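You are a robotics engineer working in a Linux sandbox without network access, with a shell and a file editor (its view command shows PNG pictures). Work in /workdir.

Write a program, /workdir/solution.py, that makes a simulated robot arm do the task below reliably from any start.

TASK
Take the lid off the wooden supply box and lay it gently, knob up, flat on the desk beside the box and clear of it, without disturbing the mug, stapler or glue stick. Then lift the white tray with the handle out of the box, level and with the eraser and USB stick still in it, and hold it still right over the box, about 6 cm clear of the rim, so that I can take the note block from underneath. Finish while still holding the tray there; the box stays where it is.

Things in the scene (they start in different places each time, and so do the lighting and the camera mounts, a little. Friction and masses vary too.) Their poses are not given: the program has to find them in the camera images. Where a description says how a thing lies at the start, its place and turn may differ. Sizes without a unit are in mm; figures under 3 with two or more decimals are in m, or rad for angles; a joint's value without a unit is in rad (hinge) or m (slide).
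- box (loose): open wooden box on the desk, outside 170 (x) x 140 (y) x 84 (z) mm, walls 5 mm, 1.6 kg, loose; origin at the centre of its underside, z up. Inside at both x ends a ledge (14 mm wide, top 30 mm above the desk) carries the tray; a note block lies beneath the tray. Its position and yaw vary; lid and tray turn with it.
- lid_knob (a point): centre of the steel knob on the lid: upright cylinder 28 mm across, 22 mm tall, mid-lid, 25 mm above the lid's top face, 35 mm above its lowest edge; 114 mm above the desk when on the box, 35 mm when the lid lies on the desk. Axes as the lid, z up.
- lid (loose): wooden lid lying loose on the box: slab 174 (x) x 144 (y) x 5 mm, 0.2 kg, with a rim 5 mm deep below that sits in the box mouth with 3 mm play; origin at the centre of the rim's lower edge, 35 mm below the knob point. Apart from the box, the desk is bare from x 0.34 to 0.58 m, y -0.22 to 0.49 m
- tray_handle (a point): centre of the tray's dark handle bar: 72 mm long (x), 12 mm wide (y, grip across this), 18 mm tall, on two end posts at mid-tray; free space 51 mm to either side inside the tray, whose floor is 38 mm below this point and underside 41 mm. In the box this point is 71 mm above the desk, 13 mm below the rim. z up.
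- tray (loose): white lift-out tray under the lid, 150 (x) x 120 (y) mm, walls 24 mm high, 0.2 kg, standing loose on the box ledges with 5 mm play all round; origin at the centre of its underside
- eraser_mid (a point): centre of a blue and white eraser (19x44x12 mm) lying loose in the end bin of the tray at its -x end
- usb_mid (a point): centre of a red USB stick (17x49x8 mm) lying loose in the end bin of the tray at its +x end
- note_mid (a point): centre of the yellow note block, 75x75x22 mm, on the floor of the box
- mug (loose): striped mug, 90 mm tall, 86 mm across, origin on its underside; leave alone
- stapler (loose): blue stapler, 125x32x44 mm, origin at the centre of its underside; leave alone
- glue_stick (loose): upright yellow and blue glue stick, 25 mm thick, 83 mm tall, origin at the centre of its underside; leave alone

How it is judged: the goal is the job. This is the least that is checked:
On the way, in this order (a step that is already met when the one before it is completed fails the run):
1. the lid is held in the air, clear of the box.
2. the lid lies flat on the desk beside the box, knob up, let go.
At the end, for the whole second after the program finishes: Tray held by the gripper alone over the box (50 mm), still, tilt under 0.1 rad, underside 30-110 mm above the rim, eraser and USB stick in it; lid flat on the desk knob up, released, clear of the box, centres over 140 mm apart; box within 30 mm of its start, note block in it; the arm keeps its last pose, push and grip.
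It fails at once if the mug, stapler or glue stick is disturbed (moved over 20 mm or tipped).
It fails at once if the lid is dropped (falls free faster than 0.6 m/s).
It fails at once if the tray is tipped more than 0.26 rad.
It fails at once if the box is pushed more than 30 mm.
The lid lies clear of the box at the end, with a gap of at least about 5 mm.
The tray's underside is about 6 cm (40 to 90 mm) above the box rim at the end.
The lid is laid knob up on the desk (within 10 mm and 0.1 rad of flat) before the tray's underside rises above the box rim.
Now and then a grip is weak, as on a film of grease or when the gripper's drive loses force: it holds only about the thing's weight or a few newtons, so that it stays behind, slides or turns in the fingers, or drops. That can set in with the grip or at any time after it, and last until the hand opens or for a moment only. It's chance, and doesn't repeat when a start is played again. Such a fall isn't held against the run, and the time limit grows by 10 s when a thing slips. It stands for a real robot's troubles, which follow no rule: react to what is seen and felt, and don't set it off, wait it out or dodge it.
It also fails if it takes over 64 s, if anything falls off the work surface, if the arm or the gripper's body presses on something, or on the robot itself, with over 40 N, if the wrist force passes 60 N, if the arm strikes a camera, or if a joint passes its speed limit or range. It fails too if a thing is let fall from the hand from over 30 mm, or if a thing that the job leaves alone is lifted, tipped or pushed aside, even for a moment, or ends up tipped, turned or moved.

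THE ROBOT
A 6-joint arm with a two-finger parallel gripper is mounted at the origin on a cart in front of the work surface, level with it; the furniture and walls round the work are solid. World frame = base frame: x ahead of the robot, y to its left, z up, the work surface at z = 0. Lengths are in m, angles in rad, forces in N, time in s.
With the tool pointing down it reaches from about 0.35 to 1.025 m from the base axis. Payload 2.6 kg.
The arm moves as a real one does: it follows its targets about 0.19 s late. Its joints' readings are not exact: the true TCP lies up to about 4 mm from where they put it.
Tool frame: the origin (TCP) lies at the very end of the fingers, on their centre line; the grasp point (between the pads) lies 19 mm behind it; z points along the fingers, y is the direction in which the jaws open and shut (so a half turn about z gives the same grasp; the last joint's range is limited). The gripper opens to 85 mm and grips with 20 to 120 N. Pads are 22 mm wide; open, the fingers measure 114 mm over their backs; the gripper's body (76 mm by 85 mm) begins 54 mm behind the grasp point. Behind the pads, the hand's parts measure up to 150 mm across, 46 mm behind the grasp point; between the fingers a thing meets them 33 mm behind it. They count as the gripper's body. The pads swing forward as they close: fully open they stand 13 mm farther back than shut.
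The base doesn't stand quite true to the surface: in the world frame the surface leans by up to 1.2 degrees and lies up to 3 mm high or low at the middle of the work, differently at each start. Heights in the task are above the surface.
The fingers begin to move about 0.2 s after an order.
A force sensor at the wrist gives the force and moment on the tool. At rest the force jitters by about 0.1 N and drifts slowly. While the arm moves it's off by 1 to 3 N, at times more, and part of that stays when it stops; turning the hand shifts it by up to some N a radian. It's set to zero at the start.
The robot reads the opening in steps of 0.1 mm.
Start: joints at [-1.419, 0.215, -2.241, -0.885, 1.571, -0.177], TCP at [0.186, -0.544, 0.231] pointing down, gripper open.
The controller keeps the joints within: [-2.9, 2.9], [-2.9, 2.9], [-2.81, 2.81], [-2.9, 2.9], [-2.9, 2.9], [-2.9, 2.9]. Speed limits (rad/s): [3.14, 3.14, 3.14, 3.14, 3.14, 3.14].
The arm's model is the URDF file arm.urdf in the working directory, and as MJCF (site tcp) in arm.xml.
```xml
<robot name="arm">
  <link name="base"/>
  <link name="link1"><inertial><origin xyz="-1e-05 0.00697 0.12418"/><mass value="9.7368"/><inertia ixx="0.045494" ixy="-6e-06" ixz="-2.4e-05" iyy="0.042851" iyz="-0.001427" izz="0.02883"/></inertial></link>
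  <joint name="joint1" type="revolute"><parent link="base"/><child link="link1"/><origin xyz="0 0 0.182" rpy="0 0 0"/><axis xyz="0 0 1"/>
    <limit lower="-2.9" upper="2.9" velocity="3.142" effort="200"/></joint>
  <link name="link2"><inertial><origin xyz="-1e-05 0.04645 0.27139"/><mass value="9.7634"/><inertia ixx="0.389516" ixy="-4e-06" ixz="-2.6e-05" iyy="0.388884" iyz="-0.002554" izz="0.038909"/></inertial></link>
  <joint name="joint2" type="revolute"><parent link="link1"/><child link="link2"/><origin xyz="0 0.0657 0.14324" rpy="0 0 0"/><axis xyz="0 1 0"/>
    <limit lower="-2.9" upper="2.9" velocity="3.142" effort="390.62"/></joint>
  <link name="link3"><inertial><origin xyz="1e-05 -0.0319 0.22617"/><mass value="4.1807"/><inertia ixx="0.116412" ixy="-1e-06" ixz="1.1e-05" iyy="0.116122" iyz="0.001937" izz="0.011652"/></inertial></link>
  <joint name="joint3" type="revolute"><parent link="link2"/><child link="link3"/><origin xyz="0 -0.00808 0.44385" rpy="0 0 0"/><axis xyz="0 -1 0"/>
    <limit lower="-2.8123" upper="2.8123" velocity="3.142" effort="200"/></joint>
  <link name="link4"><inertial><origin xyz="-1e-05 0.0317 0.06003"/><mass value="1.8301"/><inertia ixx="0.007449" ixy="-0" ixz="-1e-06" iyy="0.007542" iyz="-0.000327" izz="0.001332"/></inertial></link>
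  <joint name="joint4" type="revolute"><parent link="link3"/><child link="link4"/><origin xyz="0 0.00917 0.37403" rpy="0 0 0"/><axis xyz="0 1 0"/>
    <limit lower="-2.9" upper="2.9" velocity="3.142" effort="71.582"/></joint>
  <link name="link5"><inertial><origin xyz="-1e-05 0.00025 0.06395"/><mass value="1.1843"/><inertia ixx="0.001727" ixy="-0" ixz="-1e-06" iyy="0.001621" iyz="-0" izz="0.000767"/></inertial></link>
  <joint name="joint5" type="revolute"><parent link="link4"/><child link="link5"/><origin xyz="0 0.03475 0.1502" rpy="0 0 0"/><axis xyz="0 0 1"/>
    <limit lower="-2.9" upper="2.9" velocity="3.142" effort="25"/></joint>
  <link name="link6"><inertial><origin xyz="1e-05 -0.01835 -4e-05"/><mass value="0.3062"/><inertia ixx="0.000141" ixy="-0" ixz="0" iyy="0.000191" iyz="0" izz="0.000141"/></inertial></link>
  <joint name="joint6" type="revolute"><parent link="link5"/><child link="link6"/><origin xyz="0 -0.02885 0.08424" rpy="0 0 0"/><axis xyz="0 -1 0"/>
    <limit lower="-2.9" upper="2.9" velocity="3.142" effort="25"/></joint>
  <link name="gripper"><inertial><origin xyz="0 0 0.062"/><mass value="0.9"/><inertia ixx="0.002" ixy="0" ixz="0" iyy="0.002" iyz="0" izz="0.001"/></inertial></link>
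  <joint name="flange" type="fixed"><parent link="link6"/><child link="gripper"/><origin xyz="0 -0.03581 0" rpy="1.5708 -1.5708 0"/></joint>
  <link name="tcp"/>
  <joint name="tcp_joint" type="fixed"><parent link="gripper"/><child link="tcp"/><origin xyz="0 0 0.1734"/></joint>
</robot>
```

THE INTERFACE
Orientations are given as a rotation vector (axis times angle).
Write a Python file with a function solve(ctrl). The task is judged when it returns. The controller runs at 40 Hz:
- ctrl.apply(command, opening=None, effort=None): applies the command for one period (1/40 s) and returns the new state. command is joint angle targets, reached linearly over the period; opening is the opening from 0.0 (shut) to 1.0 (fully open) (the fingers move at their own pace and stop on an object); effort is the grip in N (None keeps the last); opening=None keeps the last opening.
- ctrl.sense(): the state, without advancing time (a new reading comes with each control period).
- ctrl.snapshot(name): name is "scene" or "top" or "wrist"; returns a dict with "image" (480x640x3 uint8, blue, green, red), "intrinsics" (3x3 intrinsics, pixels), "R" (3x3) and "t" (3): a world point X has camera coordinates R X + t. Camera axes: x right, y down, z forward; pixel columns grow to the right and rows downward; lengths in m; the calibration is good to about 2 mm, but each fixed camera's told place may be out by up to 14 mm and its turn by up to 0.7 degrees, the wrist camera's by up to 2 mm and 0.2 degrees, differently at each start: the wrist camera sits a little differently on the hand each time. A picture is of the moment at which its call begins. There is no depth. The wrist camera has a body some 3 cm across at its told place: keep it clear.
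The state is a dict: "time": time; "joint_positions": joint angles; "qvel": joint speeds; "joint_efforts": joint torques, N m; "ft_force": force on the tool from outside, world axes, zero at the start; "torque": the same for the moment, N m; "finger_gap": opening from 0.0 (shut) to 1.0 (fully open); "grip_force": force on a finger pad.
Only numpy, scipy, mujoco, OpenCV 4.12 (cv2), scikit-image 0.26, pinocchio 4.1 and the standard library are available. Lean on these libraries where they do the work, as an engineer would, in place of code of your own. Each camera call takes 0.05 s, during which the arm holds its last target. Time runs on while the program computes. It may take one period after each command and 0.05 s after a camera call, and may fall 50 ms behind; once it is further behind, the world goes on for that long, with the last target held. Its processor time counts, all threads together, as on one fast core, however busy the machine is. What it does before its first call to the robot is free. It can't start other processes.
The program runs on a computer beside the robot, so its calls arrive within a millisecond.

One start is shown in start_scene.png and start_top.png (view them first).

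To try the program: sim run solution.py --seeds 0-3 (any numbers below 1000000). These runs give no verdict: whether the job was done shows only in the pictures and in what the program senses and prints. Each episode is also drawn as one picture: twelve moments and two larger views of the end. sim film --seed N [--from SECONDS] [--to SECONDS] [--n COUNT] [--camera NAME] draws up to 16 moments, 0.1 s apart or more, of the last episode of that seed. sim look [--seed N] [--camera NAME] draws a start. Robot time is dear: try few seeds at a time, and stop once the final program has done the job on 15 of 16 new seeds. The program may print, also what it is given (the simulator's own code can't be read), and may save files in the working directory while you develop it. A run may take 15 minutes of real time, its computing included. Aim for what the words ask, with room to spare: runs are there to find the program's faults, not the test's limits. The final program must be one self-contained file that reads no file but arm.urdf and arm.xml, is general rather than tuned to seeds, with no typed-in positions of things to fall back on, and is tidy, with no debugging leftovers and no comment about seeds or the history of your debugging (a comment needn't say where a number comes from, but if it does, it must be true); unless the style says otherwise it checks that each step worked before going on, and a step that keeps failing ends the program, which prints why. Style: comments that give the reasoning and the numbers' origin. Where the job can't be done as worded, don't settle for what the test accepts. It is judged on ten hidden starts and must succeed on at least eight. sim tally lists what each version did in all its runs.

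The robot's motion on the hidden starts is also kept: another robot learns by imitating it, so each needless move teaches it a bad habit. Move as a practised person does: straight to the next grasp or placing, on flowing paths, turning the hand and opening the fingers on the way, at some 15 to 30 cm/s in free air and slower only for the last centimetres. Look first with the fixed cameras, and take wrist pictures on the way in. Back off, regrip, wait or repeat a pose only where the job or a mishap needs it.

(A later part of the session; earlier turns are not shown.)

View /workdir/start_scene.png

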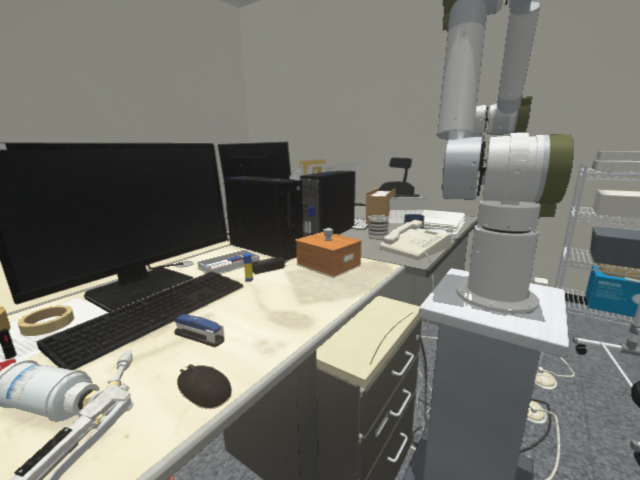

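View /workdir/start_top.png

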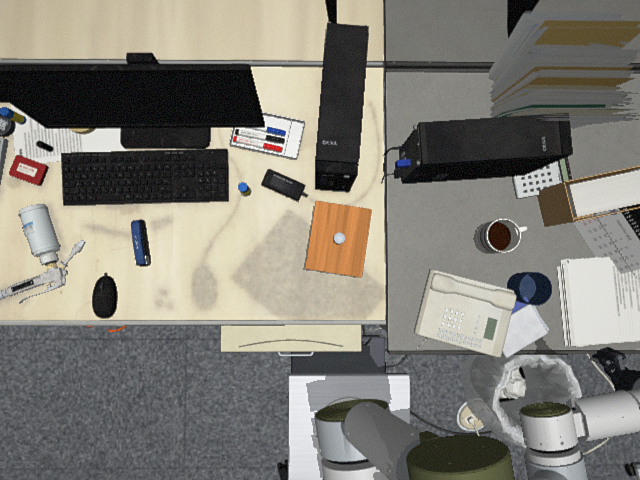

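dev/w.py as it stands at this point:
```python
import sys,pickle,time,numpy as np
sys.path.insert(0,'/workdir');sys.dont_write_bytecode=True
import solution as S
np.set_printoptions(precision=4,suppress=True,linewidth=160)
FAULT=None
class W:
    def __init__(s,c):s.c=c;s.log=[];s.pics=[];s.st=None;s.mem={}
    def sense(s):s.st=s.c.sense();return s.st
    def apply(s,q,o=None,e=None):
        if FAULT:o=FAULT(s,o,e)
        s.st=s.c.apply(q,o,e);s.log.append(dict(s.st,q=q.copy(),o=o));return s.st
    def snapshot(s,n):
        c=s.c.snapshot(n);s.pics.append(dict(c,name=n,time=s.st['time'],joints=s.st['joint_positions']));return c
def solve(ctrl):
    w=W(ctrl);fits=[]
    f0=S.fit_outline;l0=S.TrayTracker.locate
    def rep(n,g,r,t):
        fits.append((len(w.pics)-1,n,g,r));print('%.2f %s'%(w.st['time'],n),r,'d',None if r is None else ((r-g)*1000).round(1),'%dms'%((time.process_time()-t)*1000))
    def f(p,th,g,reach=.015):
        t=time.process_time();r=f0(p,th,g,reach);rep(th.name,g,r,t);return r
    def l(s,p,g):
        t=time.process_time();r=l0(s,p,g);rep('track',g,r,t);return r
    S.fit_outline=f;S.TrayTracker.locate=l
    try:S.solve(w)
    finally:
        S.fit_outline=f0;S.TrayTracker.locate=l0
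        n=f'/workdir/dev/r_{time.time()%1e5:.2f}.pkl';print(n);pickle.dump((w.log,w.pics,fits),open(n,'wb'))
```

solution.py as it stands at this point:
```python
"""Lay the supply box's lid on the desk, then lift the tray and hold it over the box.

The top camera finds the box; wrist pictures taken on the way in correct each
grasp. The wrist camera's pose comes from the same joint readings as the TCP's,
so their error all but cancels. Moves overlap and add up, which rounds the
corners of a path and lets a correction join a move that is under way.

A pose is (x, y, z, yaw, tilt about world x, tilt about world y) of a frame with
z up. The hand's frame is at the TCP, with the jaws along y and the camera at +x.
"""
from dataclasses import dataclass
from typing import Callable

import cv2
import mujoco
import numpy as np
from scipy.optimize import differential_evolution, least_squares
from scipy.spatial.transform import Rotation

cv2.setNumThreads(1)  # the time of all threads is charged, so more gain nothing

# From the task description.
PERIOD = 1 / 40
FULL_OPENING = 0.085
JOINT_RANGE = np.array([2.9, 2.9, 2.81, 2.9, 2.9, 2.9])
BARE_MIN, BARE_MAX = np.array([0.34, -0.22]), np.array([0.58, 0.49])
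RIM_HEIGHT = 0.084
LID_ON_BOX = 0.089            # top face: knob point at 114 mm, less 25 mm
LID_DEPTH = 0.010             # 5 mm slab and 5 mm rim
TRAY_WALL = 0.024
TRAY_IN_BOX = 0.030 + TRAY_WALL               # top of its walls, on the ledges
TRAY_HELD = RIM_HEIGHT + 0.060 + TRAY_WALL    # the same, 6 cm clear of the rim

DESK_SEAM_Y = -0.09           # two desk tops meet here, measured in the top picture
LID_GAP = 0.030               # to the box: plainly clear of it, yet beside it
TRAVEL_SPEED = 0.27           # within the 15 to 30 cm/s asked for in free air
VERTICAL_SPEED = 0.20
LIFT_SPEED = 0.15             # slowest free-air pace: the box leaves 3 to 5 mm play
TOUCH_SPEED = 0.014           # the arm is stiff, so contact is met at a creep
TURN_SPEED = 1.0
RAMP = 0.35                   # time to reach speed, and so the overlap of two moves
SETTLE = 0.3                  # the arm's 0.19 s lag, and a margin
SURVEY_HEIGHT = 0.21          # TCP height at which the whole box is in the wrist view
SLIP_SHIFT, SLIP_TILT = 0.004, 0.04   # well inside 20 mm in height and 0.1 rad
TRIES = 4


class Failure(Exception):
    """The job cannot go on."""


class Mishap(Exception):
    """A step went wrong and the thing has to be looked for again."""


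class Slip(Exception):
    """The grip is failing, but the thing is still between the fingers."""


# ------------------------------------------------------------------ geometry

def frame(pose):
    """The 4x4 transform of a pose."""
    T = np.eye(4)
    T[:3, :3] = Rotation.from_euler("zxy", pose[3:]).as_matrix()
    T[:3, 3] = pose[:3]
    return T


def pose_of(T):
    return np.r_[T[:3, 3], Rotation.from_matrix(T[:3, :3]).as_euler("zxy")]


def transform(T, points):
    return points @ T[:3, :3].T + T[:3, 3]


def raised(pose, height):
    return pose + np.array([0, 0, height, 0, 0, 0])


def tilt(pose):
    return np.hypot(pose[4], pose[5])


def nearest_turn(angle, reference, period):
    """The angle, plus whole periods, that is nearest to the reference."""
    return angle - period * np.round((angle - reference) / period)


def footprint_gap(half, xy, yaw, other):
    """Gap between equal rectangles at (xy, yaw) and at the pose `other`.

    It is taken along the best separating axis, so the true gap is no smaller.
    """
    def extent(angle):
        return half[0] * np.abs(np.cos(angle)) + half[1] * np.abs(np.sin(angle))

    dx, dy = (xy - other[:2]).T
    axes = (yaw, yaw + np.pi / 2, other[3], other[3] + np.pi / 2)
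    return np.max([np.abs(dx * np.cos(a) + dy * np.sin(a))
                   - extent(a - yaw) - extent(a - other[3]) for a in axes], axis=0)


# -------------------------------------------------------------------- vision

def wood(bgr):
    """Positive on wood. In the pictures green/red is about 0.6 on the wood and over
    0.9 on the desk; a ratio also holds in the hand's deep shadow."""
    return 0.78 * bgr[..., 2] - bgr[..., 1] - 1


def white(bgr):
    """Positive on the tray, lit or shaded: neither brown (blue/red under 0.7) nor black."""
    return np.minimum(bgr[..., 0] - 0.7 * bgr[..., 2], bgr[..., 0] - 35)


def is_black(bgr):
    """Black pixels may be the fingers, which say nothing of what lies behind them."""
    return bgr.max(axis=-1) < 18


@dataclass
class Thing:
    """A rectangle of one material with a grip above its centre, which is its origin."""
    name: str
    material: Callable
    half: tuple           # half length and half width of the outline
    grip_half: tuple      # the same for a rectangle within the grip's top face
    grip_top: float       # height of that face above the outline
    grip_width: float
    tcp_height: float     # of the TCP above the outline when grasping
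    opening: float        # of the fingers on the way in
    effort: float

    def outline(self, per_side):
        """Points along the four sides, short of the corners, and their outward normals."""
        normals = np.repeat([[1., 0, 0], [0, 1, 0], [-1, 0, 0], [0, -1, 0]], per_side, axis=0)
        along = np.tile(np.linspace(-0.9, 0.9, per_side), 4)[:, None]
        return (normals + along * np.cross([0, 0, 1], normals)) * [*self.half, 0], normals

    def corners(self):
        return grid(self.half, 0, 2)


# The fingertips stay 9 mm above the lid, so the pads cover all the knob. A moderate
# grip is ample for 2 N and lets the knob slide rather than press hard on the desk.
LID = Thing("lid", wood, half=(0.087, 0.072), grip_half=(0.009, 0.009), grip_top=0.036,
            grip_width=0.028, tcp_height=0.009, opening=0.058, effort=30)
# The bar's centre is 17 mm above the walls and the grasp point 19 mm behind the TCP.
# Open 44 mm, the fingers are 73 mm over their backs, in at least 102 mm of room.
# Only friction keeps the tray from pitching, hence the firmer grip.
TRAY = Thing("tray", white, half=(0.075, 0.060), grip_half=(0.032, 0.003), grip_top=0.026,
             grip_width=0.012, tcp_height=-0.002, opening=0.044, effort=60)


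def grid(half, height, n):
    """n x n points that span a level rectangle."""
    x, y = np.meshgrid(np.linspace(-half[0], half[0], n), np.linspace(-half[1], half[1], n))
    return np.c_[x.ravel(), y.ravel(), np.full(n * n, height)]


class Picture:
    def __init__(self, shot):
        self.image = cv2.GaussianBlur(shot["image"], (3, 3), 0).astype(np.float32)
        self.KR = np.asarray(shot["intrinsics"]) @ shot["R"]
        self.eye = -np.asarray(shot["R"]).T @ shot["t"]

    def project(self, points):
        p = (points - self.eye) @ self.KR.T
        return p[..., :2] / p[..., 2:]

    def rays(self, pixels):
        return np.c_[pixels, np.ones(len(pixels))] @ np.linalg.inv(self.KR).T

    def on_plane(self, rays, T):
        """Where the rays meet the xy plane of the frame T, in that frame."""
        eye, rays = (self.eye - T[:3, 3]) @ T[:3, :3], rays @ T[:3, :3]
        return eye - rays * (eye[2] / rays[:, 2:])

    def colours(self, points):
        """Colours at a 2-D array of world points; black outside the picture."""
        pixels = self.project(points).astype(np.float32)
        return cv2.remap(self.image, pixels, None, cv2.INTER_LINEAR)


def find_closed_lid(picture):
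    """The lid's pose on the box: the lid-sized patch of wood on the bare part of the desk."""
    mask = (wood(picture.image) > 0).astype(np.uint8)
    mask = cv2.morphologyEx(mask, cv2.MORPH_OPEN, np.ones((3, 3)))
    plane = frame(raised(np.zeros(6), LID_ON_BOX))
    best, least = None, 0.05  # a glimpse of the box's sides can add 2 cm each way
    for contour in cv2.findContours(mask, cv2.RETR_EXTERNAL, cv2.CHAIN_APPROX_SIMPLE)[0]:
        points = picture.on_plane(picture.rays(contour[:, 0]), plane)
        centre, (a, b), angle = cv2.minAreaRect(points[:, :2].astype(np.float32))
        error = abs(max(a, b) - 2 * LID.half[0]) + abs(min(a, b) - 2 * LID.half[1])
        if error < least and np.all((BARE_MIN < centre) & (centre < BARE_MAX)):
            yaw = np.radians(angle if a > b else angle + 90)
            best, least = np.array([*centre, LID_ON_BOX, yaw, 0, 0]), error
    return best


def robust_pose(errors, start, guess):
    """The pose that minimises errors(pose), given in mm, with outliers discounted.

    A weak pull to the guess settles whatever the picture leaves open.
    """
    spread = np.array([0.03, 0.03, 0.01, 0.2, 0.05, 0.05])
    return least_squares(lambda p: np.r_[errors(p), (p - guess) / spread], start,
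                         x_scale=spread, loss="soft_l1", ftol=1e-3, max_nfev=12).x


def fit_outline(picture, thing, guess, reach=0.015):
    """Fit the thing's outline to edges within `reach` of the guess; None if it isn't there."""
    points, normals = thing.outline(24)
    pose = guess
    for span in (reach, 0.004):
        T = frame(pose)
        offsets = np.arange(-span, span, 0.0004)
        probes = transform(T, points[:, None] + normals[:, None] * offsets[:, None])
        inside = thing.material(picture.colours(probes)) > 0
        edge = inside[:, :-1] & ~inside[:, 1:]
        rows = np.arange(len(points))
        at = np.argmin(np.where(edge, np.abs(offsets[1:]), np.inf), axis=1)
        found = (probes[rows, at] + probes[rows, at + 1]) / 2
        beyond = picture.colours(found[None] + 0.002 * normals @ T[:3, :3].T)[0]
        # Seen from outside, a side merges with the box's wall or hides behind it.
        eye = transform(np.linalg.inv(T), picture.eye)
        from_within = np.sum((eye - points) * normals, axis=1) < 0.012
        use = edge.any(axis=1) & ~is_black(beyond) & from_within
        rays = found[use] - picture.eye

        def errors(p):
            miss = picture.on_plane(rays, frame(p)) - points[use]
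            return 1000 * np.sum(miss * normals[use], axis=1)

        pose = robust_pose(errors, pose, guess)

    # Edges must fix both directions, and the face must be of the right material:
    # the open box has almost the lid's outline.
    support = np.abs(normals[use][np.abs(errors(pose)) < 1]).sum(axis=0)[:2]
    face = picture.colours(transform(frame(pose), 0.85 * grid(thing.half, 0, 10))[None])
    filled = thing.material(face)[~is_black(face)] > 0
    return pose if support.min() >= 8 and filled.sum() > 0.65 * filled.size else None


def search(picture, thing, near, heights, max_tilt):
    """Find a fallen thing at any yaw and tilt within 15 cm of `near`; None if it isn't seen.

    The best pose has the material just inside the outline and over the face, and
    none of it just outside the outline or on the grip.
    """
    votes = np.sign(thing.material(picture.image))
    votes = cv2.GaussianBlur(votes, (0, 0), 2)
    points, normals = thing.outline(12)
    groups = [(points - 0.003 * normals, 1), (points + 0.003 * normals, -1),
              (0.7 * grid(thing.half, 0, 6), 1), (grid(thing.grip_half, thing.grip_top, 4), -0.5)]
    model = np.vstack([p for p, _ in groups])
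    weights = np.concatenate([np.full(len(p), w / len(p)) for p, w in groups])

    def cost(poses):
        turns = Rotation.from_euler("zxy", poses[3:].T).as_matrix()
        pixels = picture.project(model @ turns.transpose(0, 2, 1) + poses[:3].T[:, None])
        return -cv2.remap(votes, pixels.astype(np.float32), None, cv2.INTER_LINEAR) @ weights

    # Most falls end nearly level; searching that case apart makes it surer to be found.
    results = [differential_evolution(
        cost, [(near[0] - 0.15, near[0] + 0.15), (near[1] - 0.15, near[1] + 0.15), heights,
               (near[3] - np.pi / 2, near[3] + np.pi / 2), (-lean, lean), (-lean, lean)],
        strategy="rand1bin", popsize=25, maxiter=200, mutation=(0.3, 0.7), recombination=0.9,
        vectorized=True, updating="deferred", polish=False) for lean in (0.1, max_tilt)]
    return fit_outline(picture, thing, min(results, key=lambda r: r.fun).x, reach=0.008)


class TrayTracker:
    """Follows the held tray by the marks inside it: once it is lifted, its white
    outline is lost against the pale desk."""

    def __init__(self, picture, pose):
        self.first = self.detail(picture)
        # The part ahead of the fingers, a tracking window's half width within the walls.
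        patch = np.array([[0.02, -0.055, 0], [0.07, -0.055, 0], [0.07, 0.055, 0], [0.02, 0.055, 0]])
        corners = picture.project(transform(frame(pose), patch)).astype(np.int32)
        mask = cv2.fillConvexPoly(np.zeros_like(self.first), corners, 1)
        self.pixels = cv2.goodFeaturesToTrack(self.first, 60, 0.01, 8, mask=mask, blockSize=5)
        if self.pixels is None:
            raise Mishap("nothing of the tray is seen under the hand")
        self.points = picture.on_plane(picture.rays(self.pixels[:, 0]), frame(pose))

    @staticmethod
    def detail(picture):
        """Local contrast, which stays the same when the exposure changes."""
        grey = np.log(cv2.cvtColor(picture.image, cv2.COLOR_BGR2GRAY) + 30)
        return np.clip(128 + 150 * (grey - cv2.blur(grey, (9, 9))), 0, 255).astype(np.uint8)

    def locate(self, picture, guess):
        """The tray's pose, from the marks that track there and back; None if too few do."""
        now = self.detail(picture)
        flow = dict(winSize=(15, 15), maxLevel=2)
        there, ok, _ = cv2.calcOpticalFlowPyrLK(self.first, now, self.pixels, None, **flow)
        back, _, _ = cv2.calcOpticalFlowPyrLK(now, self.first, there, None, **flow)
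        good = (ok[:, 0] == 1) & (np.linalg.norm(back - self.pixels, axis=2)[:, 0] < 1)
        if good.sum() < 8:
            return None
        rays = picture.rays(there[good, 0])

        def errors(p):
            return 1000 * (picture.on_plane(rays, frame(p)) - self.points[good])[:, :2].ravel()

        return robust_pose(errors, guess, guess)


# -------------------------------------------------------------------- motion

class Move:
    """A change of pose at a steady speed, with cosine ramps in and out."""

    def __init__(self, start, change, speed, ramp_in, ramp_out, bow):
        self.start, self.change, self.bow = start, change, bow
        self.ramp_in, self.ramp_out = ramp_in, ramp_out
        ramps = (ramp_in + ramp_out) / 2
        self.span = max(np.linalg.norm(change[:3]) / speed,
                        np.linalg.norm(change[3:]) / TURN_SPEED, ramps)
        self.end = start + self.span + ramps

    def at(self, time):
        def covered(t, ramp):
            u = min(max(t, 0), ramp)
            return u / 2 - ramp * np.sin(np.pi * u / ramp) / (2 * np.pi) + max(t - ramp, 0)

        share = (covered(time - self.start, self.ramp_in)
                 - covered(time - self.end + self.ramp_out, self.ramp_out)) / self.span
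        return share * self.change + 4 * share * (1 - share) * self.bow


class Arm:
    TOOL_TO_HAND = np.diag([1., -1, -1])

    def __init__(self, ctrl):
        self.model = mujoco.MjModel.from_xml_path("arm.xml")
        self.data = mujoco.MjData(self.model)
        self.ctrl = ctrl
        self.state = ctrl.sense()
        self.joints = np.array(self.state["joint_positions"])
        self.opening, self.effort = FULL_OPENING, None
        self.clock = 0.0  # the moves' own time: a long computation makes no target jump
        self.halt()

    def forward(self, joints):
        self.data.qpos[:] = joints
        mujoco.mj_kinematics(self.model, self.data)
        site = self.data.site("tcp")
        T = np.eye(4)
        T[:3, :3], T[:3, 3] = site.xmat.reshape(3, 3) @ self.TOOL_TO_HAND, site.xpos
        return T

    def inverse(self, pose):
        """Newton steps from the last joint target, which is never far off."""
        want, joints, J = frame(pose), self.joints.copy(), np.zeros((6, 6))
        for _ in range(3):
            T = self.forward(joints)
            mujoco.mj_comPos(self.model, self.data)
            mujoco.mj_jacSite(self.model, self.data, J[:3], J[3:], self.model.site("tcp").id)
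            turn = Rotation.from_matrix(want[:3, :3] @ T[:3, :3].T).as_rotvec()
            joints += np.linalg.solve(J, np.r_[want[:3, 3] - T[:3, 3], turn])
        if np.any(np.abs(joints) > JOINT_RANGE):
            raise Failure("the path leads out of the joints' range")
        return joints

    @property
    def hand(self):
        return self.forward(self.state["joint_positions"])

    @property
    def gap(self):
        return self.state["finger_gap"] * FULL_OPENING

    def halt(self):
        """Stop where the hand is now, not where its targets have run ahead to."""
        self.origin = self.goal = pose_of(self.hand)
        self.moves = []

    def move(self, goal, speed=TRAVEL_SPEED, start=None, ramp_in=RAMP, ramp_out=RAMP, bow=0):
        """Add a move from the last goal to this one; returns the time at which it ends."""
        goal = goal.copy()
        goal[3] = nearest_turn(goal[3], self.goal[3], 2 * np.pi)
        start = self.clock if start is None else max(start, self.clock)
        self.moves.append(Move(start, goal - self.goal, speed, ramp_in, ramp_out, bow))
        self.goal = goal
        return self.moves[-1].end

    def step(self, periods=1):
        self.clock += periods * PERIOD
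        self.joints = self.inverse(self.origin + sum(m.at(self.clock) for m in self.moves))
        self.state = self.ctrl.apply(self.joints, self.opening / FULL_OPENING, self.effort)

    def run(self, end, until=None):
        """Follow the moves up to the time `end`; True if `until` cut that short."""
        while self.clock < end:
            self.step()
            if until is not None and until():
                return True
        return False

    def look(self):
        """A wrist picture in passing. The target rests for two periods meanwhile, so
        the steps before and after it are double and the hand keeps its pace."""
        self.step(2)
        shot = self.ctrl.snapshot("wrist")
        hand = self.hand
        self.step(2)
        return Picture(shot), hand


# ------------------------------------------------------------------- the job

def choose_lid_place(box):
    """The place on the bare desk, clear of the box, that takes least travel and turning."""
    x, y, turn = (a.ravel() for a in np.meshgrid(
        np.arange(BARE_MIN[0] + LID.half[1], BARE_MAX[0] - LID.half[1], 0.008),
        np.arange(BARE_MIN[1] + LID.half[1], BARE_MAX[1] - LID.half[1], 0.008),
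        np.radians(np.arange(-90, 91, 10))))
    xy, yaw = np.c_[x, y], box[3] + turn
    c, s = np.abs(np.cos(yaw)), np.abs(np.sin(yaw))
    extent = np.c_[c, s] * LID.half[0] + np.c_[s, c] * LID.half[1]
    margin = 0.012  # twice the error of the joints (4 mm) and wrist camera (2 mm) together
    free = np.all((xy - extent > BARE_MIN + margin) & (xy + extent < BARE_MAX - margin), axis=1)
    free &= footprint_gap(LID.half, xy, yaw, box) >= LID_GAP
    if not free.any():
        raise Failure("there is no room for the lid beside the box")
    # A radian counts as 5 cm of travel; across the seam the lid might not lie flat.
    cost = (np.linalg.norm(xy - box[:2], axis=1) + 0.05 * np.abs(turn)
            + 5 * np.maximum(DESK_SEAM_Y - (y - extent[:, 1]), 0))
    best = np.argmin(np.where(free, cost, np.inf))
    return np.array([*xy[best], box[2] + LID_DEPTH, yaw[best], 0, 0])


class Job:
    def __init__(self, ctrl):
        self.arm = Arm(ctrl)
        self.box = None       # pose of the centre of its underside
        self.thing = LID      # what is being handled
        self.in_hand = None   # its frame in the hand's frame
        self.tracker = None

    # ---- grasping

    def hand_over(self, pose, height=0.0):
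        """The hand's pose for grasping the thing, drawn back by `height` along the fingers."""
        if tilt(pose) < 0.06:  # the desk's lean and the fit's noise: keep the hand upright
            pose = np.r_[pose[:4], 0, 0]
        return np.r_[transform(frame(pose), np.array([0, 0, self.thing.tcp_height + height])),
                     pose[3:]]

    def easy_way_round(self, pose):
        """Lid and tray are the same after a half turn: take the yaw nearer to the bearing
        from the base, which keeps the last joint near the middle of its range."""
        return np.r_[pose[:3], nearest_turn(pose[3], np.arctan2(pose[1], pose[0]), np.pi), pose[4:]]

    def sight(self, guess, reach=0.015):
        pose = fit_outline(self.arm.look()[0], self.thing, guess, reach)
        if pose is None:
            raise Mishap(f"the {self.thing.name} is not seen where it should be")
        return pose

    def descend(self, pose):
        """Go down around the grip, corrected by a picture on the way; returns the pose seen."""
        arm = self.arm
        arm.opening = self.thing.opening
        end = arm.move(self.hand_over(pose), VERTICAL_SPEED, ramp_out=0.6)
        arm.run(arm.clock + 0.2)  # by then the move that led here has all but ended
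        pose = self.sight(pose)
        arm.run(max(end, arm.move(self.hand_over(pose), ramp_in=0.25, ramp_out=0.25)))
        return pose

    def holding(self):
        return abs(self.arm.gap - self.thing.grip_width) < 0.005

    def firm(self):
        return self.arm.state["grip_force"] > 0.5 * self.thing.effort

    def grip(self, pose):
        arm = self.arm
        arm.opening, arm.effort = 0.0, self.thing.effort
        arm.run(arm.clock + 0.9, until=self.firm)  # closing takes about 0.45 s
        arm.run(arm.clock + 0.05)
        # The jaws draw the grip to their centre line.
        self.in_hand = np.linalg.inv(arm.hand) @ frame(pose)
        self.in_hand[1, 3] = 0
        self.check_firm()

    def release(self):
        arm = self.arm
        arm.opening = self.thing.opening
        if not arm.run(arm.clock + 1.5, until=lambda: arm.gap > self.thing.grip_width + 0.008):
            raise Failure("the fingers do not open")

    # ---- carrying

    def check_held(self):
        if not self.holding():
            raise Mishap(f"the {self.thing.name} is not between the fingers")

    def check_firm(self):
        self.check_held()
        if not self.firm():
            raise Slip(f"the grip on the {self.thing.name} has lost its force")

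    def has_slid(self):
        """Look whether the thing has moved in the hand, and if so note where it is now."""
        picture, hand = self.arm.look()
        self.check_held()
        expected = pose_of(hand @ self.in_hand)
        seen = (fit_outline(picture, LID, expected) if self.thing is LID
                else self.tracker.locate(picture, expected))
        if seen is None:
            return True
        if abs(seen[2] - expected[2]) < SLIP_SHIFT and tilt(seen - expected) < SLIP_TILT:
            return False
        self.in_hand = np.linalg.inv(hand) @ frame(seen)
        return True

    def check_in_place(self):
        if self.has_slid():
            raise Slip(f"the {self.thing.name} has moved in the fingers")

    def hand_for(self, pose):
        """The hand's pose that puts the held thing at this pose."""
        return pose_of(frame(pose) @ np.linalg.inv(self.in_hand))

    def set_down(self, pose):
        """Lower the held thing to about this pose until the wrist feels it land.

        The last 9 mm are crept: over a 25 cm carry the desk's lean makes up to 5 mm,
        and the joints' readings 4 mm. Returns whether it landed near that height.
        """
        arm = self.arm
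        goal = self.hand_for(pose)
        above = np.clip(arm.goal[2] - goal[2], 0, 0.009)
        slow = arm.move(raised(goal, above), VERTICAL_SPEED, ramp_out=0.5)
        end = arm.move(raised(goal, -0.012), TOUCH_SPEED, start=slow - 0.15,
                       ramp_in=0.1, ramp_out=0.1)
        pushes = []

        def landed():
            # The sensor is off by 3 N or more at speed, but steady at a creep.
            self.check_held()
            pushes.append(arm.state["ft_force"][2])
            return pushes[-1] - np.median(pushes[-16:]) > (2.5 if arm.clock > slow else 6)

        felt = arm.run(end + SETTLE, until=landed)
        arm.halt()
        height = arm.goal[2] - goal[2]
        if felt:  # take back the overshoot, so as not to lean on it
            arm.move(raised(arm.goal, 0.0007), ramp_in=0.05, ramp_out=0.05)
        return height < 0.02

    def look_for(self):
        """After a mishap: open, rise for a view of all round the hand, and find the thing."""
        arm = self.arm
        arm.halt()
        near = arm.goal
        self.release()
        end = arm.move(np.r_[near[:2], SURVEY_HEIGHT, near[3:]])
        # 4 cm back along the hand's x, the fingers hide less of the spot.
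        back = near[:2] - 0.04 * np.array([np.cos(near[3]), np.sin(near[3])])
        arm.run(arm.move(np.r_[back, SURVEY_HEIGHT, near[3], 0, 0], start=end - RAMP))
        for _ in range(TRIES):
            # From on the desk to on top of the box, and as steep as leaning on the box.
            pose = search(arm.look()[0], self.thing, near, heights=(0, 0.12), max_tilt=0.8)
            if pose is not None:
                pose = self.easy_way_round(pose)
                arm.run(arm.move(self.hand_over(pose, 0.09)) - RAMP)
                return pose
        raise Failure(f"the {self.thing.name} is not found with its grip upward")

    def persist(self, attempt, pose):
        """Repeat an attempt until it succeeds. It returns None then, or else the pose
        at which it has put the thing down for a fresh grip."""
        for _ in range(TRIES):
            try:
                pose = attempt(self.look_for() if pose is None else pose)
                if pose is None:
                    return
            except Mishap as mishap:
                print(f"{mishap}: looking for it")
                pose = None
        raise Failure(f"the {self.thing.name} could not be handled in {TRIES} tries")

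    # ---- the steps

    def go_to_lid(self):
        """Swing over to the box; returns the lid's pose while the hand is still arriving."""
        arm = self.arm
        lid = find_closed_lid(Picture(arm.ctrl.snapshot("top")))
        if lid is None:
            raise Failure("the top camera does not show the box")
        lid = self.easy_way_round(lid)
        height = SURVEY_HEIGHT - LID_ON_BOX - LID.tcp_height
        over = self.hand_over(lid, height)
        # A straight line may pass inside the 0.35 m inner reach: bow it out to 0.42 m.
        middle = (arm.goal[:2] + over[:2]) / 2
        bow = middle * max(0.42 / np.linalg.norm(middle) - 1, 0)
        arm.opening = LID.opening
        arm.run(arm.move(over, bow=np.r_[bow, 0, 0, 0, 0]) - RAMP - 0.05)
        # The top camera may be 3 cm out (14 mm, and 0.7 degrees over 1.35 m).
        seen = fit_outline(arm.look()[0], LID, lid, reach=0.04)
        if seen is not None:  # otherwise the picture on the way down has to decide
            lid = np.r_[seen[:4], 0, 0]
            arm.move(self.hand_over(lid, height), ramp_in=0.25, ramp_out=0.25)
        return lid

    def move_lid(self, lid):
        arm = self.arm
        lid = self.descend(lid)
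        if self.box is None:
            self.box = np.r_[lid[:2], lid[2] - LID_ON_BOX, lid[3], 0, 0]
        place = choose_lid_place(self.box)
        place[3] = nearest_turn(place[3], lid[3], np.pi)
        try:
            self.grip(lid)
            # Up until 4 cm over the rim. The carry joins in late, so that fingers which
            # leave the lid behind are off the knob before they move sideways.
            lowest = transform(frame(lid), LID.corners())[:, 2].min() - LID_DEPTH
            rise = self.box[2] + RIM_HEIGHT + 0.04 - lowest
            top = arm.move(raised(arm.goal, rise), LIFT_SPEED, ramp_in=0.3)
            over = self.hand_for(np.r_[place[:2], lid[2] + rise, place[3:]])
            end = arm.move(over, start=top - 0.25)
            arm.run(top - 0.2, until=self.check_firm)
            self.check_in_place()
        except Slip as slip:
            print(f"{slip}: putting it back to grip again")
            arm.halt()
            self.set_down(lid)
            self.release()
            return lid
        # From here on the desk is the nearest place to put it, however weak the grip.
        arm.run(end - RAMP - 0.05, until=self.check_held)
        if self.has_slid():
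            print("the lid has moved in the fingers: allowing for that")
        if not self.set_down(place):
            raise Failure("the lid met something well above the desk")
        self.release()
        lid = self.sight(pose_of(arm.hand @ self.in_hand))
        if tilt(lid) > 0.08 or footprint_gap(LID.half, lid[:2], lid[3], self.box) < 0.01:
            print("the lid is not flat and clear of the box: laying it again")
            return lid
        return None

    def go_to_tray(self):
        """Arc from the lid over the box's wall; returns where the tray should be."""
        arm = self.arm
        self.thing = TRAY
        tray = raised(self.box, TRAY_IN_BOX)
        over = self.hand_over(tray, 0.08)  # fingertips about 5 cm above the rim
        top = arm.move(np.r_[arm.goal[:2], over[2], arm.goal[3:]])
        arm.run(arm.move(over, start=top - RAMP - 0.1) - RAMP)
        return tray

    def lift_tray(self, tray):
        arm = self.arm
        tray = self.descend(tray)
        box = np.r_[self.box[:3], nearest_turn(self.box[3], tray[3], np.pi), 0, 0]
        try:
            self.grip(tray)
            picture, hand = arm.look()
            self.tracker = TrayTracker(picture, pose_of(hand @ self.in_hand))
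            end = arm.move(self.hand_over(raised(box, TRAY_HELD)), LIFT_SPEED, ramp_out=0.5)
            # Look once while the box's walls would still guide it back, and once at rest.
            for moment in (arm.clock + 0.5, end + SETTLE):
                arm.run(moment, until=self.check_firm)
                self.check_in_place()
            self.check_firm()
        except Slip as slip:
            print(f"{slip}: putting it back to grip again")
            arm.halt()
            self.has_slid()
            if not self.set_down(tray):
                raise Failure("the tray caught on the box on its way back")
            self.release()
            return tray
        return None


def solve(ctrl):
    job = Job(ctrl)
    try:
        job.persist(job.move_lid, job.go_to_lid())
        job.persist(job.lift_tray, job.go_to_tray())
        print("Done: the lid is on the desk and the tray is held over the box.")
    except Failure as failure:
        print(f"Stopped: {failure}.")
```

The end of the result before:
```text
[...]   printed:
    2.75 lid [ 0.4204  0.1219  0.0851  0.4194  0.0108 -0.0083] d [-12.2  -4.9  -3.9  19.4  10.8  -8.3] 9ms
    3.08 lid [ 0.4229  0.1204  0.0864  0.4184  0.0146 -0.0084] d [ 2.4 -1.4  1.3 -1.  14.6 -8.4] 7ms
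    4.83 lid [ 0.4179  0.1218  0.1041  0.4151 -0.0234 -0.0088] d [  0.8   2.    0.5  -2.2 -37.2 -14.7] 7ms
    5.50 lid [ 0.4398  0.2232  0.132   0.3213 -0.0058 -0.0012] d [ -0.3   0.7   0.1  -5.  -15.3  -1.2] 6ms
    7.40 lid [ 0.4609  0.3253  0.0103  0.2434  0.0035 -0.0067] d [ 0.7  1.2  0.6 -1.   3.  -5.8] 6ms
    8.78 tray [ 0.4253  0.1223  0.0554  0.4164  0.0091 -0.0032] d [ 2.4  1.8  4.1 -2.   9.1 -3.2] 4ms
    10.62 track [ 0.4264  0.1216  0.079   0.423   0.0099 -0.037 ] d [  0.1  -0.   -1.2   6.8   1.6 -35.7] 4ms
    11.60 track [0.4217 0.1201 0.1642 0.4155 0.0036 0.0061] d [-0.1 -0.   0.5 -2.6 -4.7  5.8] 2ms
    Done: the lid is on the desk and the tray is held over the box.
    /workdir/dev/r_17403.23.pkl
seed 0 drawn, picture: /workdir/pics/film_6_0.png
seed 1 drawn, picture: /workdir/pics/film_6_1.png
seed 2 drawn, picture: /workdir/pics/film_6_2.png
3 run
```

```bash
cd /workdir; cat > dev/show.py <<'E'
import sys,pickle,numpy as np,cv2
sys.path.insert(0,'.');sys.dont_write_bytecode=True
import solution as S
ims=[]
for a in sys.argv[1:]:
    f,idx=a.split(':');log,pics,fits=pickle.load(open(f'dev/r_{f}.pkl','rb'))
    for i in (map(int,idx.split(',')) if idx else range(1,len(pics))):
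        c=pics[i];im=c['image'].copy();P=S.Picture(c)
        for j,n,g,r in fits:
            if j==i and r is not None:
                th=S.LID if n=='lid' else S.TRAY
                for p in P.project(S.transform(S.frame(r),th.outline(12)[0])):cv2.circle(im,tuple(int(round(v)) for v in p),1,(0,255,0),-1)
        cv2.putText(im,f'{i} t={c["time"]:.2f}',(5,470),0,.7,(0,0,255),2);ims.append(im)
n=3 if len(ims)<=9 else 4
while len(ims)%n:ims.append(ims[0]*0)
m=np.vstack([np.hstack(ims[i:i+n]) for i in range(0,len(ims),n)])
cv2.imwrite('m.png',cv2.resize(m,None,fx=2.6/n,fy=2.6/n,interpolation=cv2.INTER_AREA))
E
python3 dev/show.py 17408.66:7,8,9 17403.23:7,8,9,3,4,5
```

View /workdir/m.png

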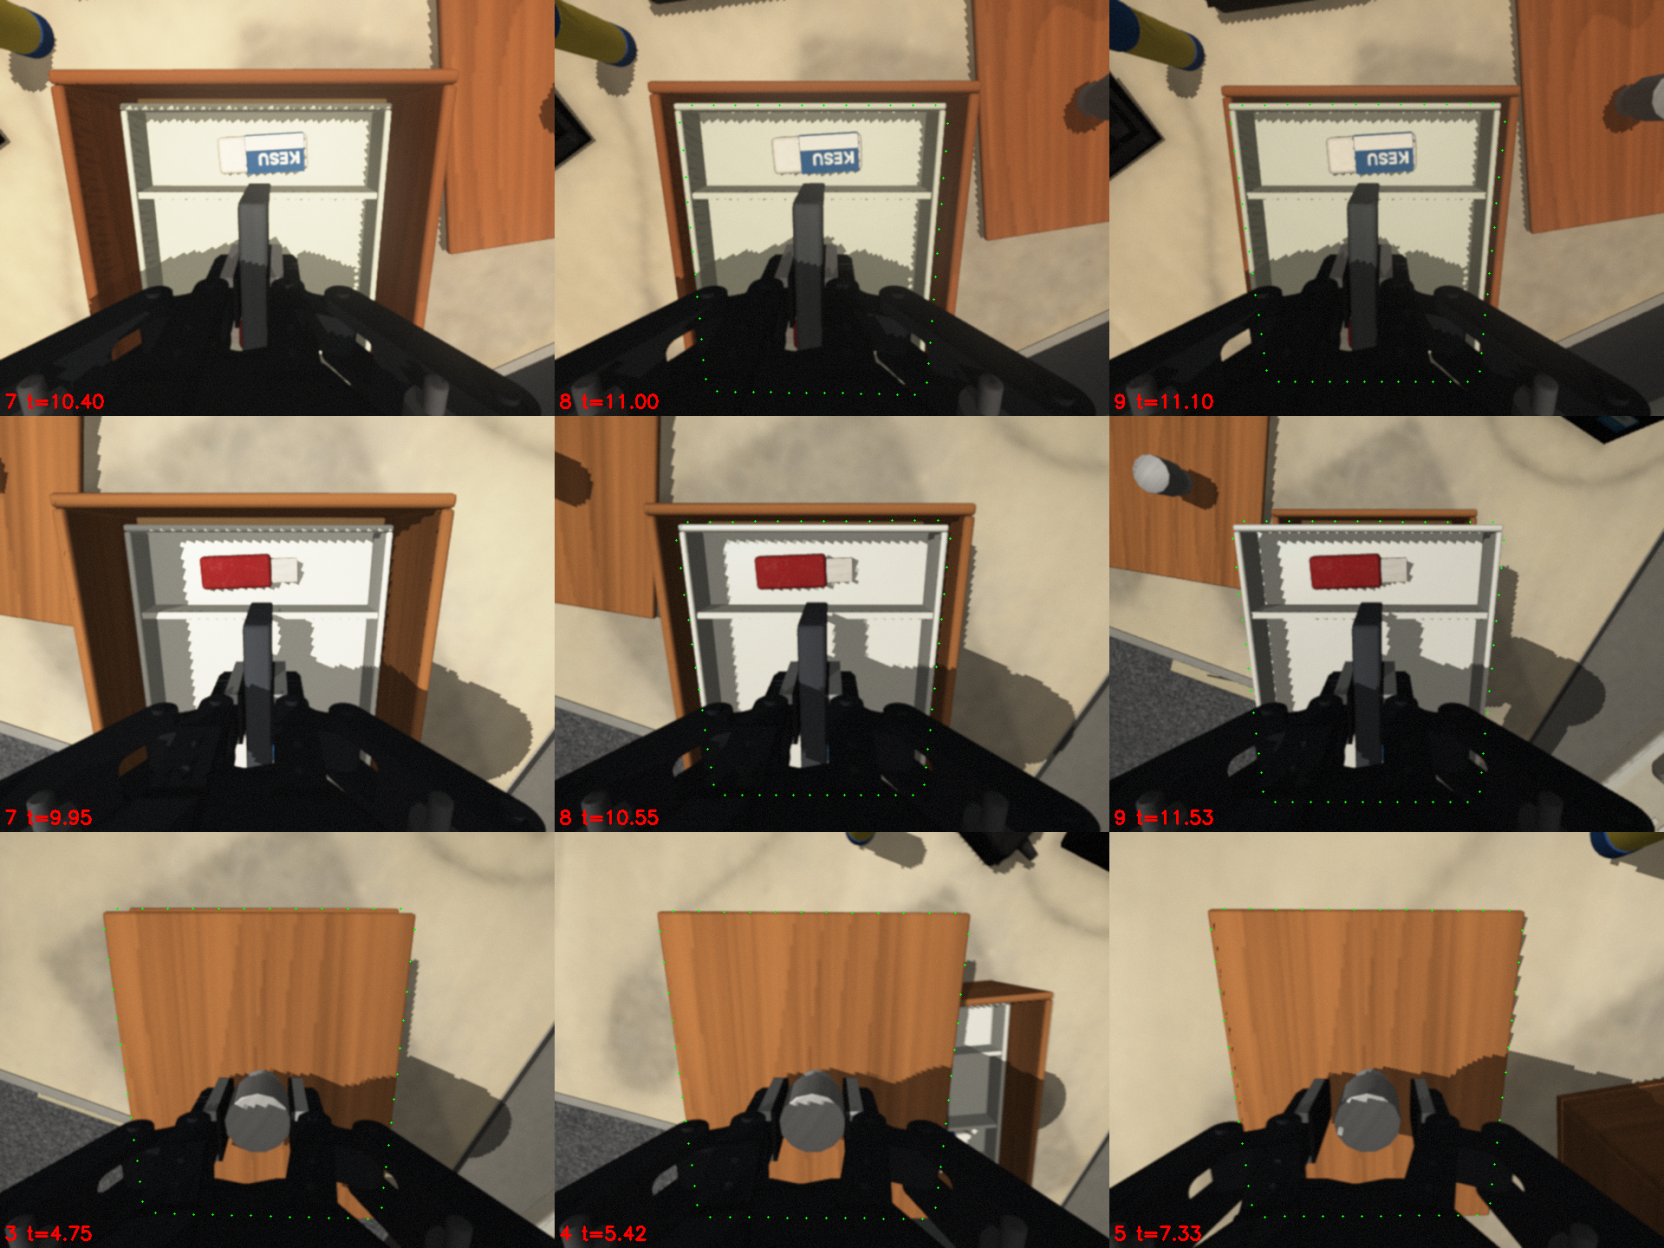

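```bash
cd /workdir; python3 - <<'E'
s=open('solution.py').read()
def rep(a,b):
    global s
    assert s.count(a)==1,a
    s=s.replace(a,b)
a=s.index('def robust_pose');b=s.index('    """Fit the thing\'s outline')
s=s[:a]+'''def robust_pose(errors, thing, guess, free):
    """The pose that minimises errors(frame), given in mm, with outliers discounted.

    Only the pose entries listed in `free` vary, in the thing's own axes and about
    its grip. A weak pull to the guess settles whatever the picture leaves open.
    """
    spread = np.diag([0.03, 0.03, 0.01, 0.2, 0.05, 0.1])[:, free]
    to_grip = frame(raised(np.zeros(6), thing.tcp_height + GRASP_POINT))
    grip, from_grip = frame(guess) @ to_grip, np.linalg.inv(to_grip)

    def moved(change):
        return grip @ frame(spread @ change) @ from_grip

    fit = least_squares(lambda change: np.r_[errors(moved(change)), change], np.zeros(len(free)),
                        loss="soft_l1", f_scale=0.3, ftol=1e-4, max_nfev=20)
    return pose_of(moved(fit.x))


def fit_outline(picture, thing, guess, reach=0.015, free=ANY_MOTION):
'''+s[b:]
rep('''        inside = thing.material(picture.colours(probes)) > 0
''','''        colours = picture.colours(probes)
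        inside = thing.material(colours) > 0
''')
rep('''        found = (probes''','''        # Blur shifts the end of the material; the steepest change beside it is the edge.
        beside = np.abs(np.arange(edge.shape[1]) - at[:, None]) <= 3
        steepness = np.abs(np.diff(colours, axis=1)).sum(axis=2)
        at = np.argmax(cv2.blur(steepness, (3, 1)) * beside, axis=1)
        found = (probes''')
rep('''        def errors(p):
            miss = picture.on_plane(rays, frame(p))''','''        def errors(trial):
            miss = picture.on_plane(rays, trial)''')
rep('robust_pose(errors, pose, guess)','robust_pose(errors, thing, guess, free)')
rep('errors(pose)) < 1','errors(frame(pose))) < 1')
rep('''        def errors(p):
            return 1000 * (picture.on_plane(rays, frame(p)) - self.points[good])[:, :2].ravel()

        return robust_pose(errors, guess, guess)''','''        def errors(trial):
            miss = picture.on_plane(rays, trial @ self.MARKS) - self.points[good]
            return 1000 * miss[:, :2].ravel()

        return robust_pose(errors, TRAY, guess, BAR_IN_JAWS)''')
rep('self.pixels[:, 0]), frame(pose))','self.pixels[:, 0]), frame(pose) @ self.MARKS)')
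rep('''pale desk."""

''','''pale desk."""

    MARKS = frame(raised(np.zeros(6), -TRAY_WALL / 2))  # they lie between floor and wall top

''')
rep('FULL_OPENING = 0.085\n','FULL_OPENING = 0.085\nGRASP_POINT = 0.019           # behind the TCP\n')
rep('''0.004, 0.04   # well inside 20 mm in height and 0.1 rad
TRIES = 4
''','''0.004, 0.05   # well inside 20 mm in height and 0.1 rad
TRIES = 4

# The pose entries that a fit may vary. Flat pads let the bar sink and pitch, and the
# round knob do anything but roll; fitting no more than that keeps the noise down.
ANY_MOTION = (0, 1, 2, 3, 4, 5)
KNOB_IN_JAWS = (0, 1, 2, 3, 5)
BAR_IN_JAWS = (2, 5)
''')
rep('fit_outline(picture, LID, expected) if','fit_outline(picture, LID, expected, free=KNOB_IN_JAWS) if')
open('solution.py','w').write(s)
s=open('dev/w.py').read()
s=s.replace('def f(p,th,g,reach=.015)','def f(p,th,g,*a,**k)').replace('f0(p,th,g,reach)','f0(p,th,g,*a,**k)')
open('dev/w.py','w').write(s)
E
cat > dev/off.py <<'E'
import sys,pickle,numpy as np,time
sys.path.insert(0,'.');sys.dont_write_bytecode=True
import solution as S
np.set_printoptions(precision=4,suppress=True,linewidth=160)
for f in sys.argv[1:]:
    log,pics,fits=pickle.load(open(f,'rb'));print(f)
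    class C:
        sense=lambda s:log[0]
    A=S.Arm(C());prev=None
    for j,n,g,r in fits:
        P=S.Picture(pics[j]);t=time.time()
        if n=='track':
            if prev!='track':
                ih=np.linalg.inv(A.forward(pics[j]['joints']))@S.frame(g)
                tr=S.TrayTracker(S.Picture(pics[j-1]),S.pose_of(A.forward(pics[j-1]['joints'])@ih))
            g=S.pose_of(A.forward(pics[j]['joints'])@ih);r=tr.locate(P,g)
        else:r=S.fit_outline(P,S.LID if n=='lid' else S.TRAY,g,.04 if j==1 else .015,S.KNOB_IN_JAWS if j in(3,4) else S.ANY_MOTION)
        prev=n;print(j,n,r,None if r is None else ((r-g)*1000).round(1),int((time.time()-t)*1000))
E
python3 dev/off.py dev/r_*.pkl
```

```text
dev/r_17401.38.pkl
1 lid [ 0.449   0.1249  0.0918 -0.3844  0.0158 -0.0169] [ -9.   -4.1   2.8  17.6  15.8 -16.9] 12
2 lid [ 0.4526  0.1248  0.0918 -0.3689  0.0045  0.0173] [ 2.7 -1.6  1.9 -1.   4.5 17.3] 10
3 lid [ 0.4468  0.1254  0.1077 -0.38    0.0019  0.013 ] [ 0.4  0.3  0.9 -4.2 -3.9 -9.8] 7
4 lid [ 0.4551  0.2177  0.1366 -0.3814  0.0026 -0.0009] [ 0.4  0.4  0.7 -5.7 -3.  -7.7] 7
5 lid [ 0.4609  0.3168  0.014  -0.377   0.0057  0.0009] [ 0.7  0.7  1.7 -3.2  5.1  1.9] 10
6 tray [ 0.4547  0.1258  0.0579 -0.3741  0.0371 -0.0055] [ 2.9  0.6  2.8 -0.1 37.1 -5.5] 8
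8 track [ 0.4553  0.1264  0.0834 -0.3756  0.0202 -0.0115] [ 0.1 -0.  -0.4 -0.1 -1.8 -4.5] 16
9 track [ 0.4509  0.1252  0.1677 -0.3739  0.0207 -0.008 ] [ 0.1 -0.   0.2 -0.1 -1.2 -3.1] 3
dev/r_17403.23.pkl
1 lid [ 0.4209  0.1205  0.0869  0.4176  0.018  -0.0083] [-11.7  -6.3  -2.1  17.6  18.   -8.3] 12
2 lid [ 0.423   0.1213  0.0857  0.42   -0.0045  0.0111] [ 2.6 -0.5  0.6  0.6 -4.5 11.1] 8
3 lid [0.4187 0.1208 0.104  0.4164 0.0083 0.0184] [ 1.6  1.   0.3 -0.9 -5.5 12.4] 6
4 lid [0.4403 0.2226 0.1325 0.3271 0.0058 0.0111] [ 0.3  0.1  0.5  0.9 -3.8 11.1] 6
5 lid [ 0.461   0.3256  0.0107  0.2414 -0.0017 -0.016 ] [  0.8   1.4   1.   -3.   -2.3 -15.1] 9
6 tray [ 0.4242  0.1218  0.0532  0.4183  0.0039 -0.0069] [ 1.3  1.3  1.8 -0.1  3.9 -6.9] 9
8 track [ 0.4263  0.1216  0.0801  0.4163  0.0079 -0.0004] [-0.  -0.  -0.1  0.  -0.4  0.9] 10
9 track [0.4217 0.1201 0.1638 0.4181 0.0068 0.0035] [-0.1 -0.   0.1  0.  -1.4  3.2] 3
dev/r_17408.66.pkl
1 lid [ 0.4805  0.2136  0.0882 -0.5203 -0.0048  0.0151] [ 11.4 -17.   -0.8  20.   -4.8  15.1] 16
2 lid [ 0.4822  0.2133  0.0883 -0.5196 -0.0047  0.0144] [ 1.9 -0.3  0.8 -0.2 -4.7 14.4] 16
3 lid [ 0.4795  0.2142  0.1058 -0.5208 -0.0143  0.0269] [ 1.4  1.5  0.1 -0.3 -2.5 -4.4] 9
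4 lid [ 0.4722  0.1196  0.133  -0.4368 -0.0132  0.0137] [ 1.3  1.6  0.1 -1.2 -2.2 -4.7] 9
5 lid [ 0.461   0.0207  0.0098 -0.3448 -0.0107  0.0205] [  0.6   1.5   0.3   2.1 -10.   21.7] 15
6 tray [ 0.4807  0.2135  0.0541 -0.5208 -0.0048  0.0068] [-1.5 -0.1  1.1 -0.3 -4.8  6.8] 7
8 track [ 0.4823  0.2136  0.0792 -0.5225 -0.0006  0.0094] [-0.1  0.  -0.7 -0.   2.1  3.6] 9
9 track [ 0.4826  0.2135  0.0952 -0.5226 -0.0028  0.0046] [ 0.  -0.   0.3  0.  -0.1 -0.2] 3
10 tray [ 0.4832  0.2141  0.0543 -0.5271  0.0034  0.013 ] [ 2.   1.1 -0.6 -4.5  6.1  9.2] 10
12 track [ 0.4817  0.2138  0.0787 -0.5264 -0.0057  0.0144] [ 0.  -0.  -0.6  0.  -1.5 -2.6] 6
13 track [ 0.4818  0.2138  0.0946 -0.5265 -0.0066  0.0115] [ 0.1 -0.   0.2  0.  -2.6 -4.4] 3
14 tray [ 0.4848  0.2148  0.0543 -0.5202 -0.0073  0.0155] [ 1.7  0.7 -0.3  6.2 -3.9  3.1] 7
16 track [ 0.4863  0.2145  0.0865 -0.5203 -0.0035  0.0022] [ 0.1 -0.   0.3  0.  -2.5 -4.3] 6
17 track [ 0.4818  0.2133  0.1662 -0.5207 -0.0052  0.0032] [ 0.1 -0.1  0.1  0.  -4.  -6.9] 3
```

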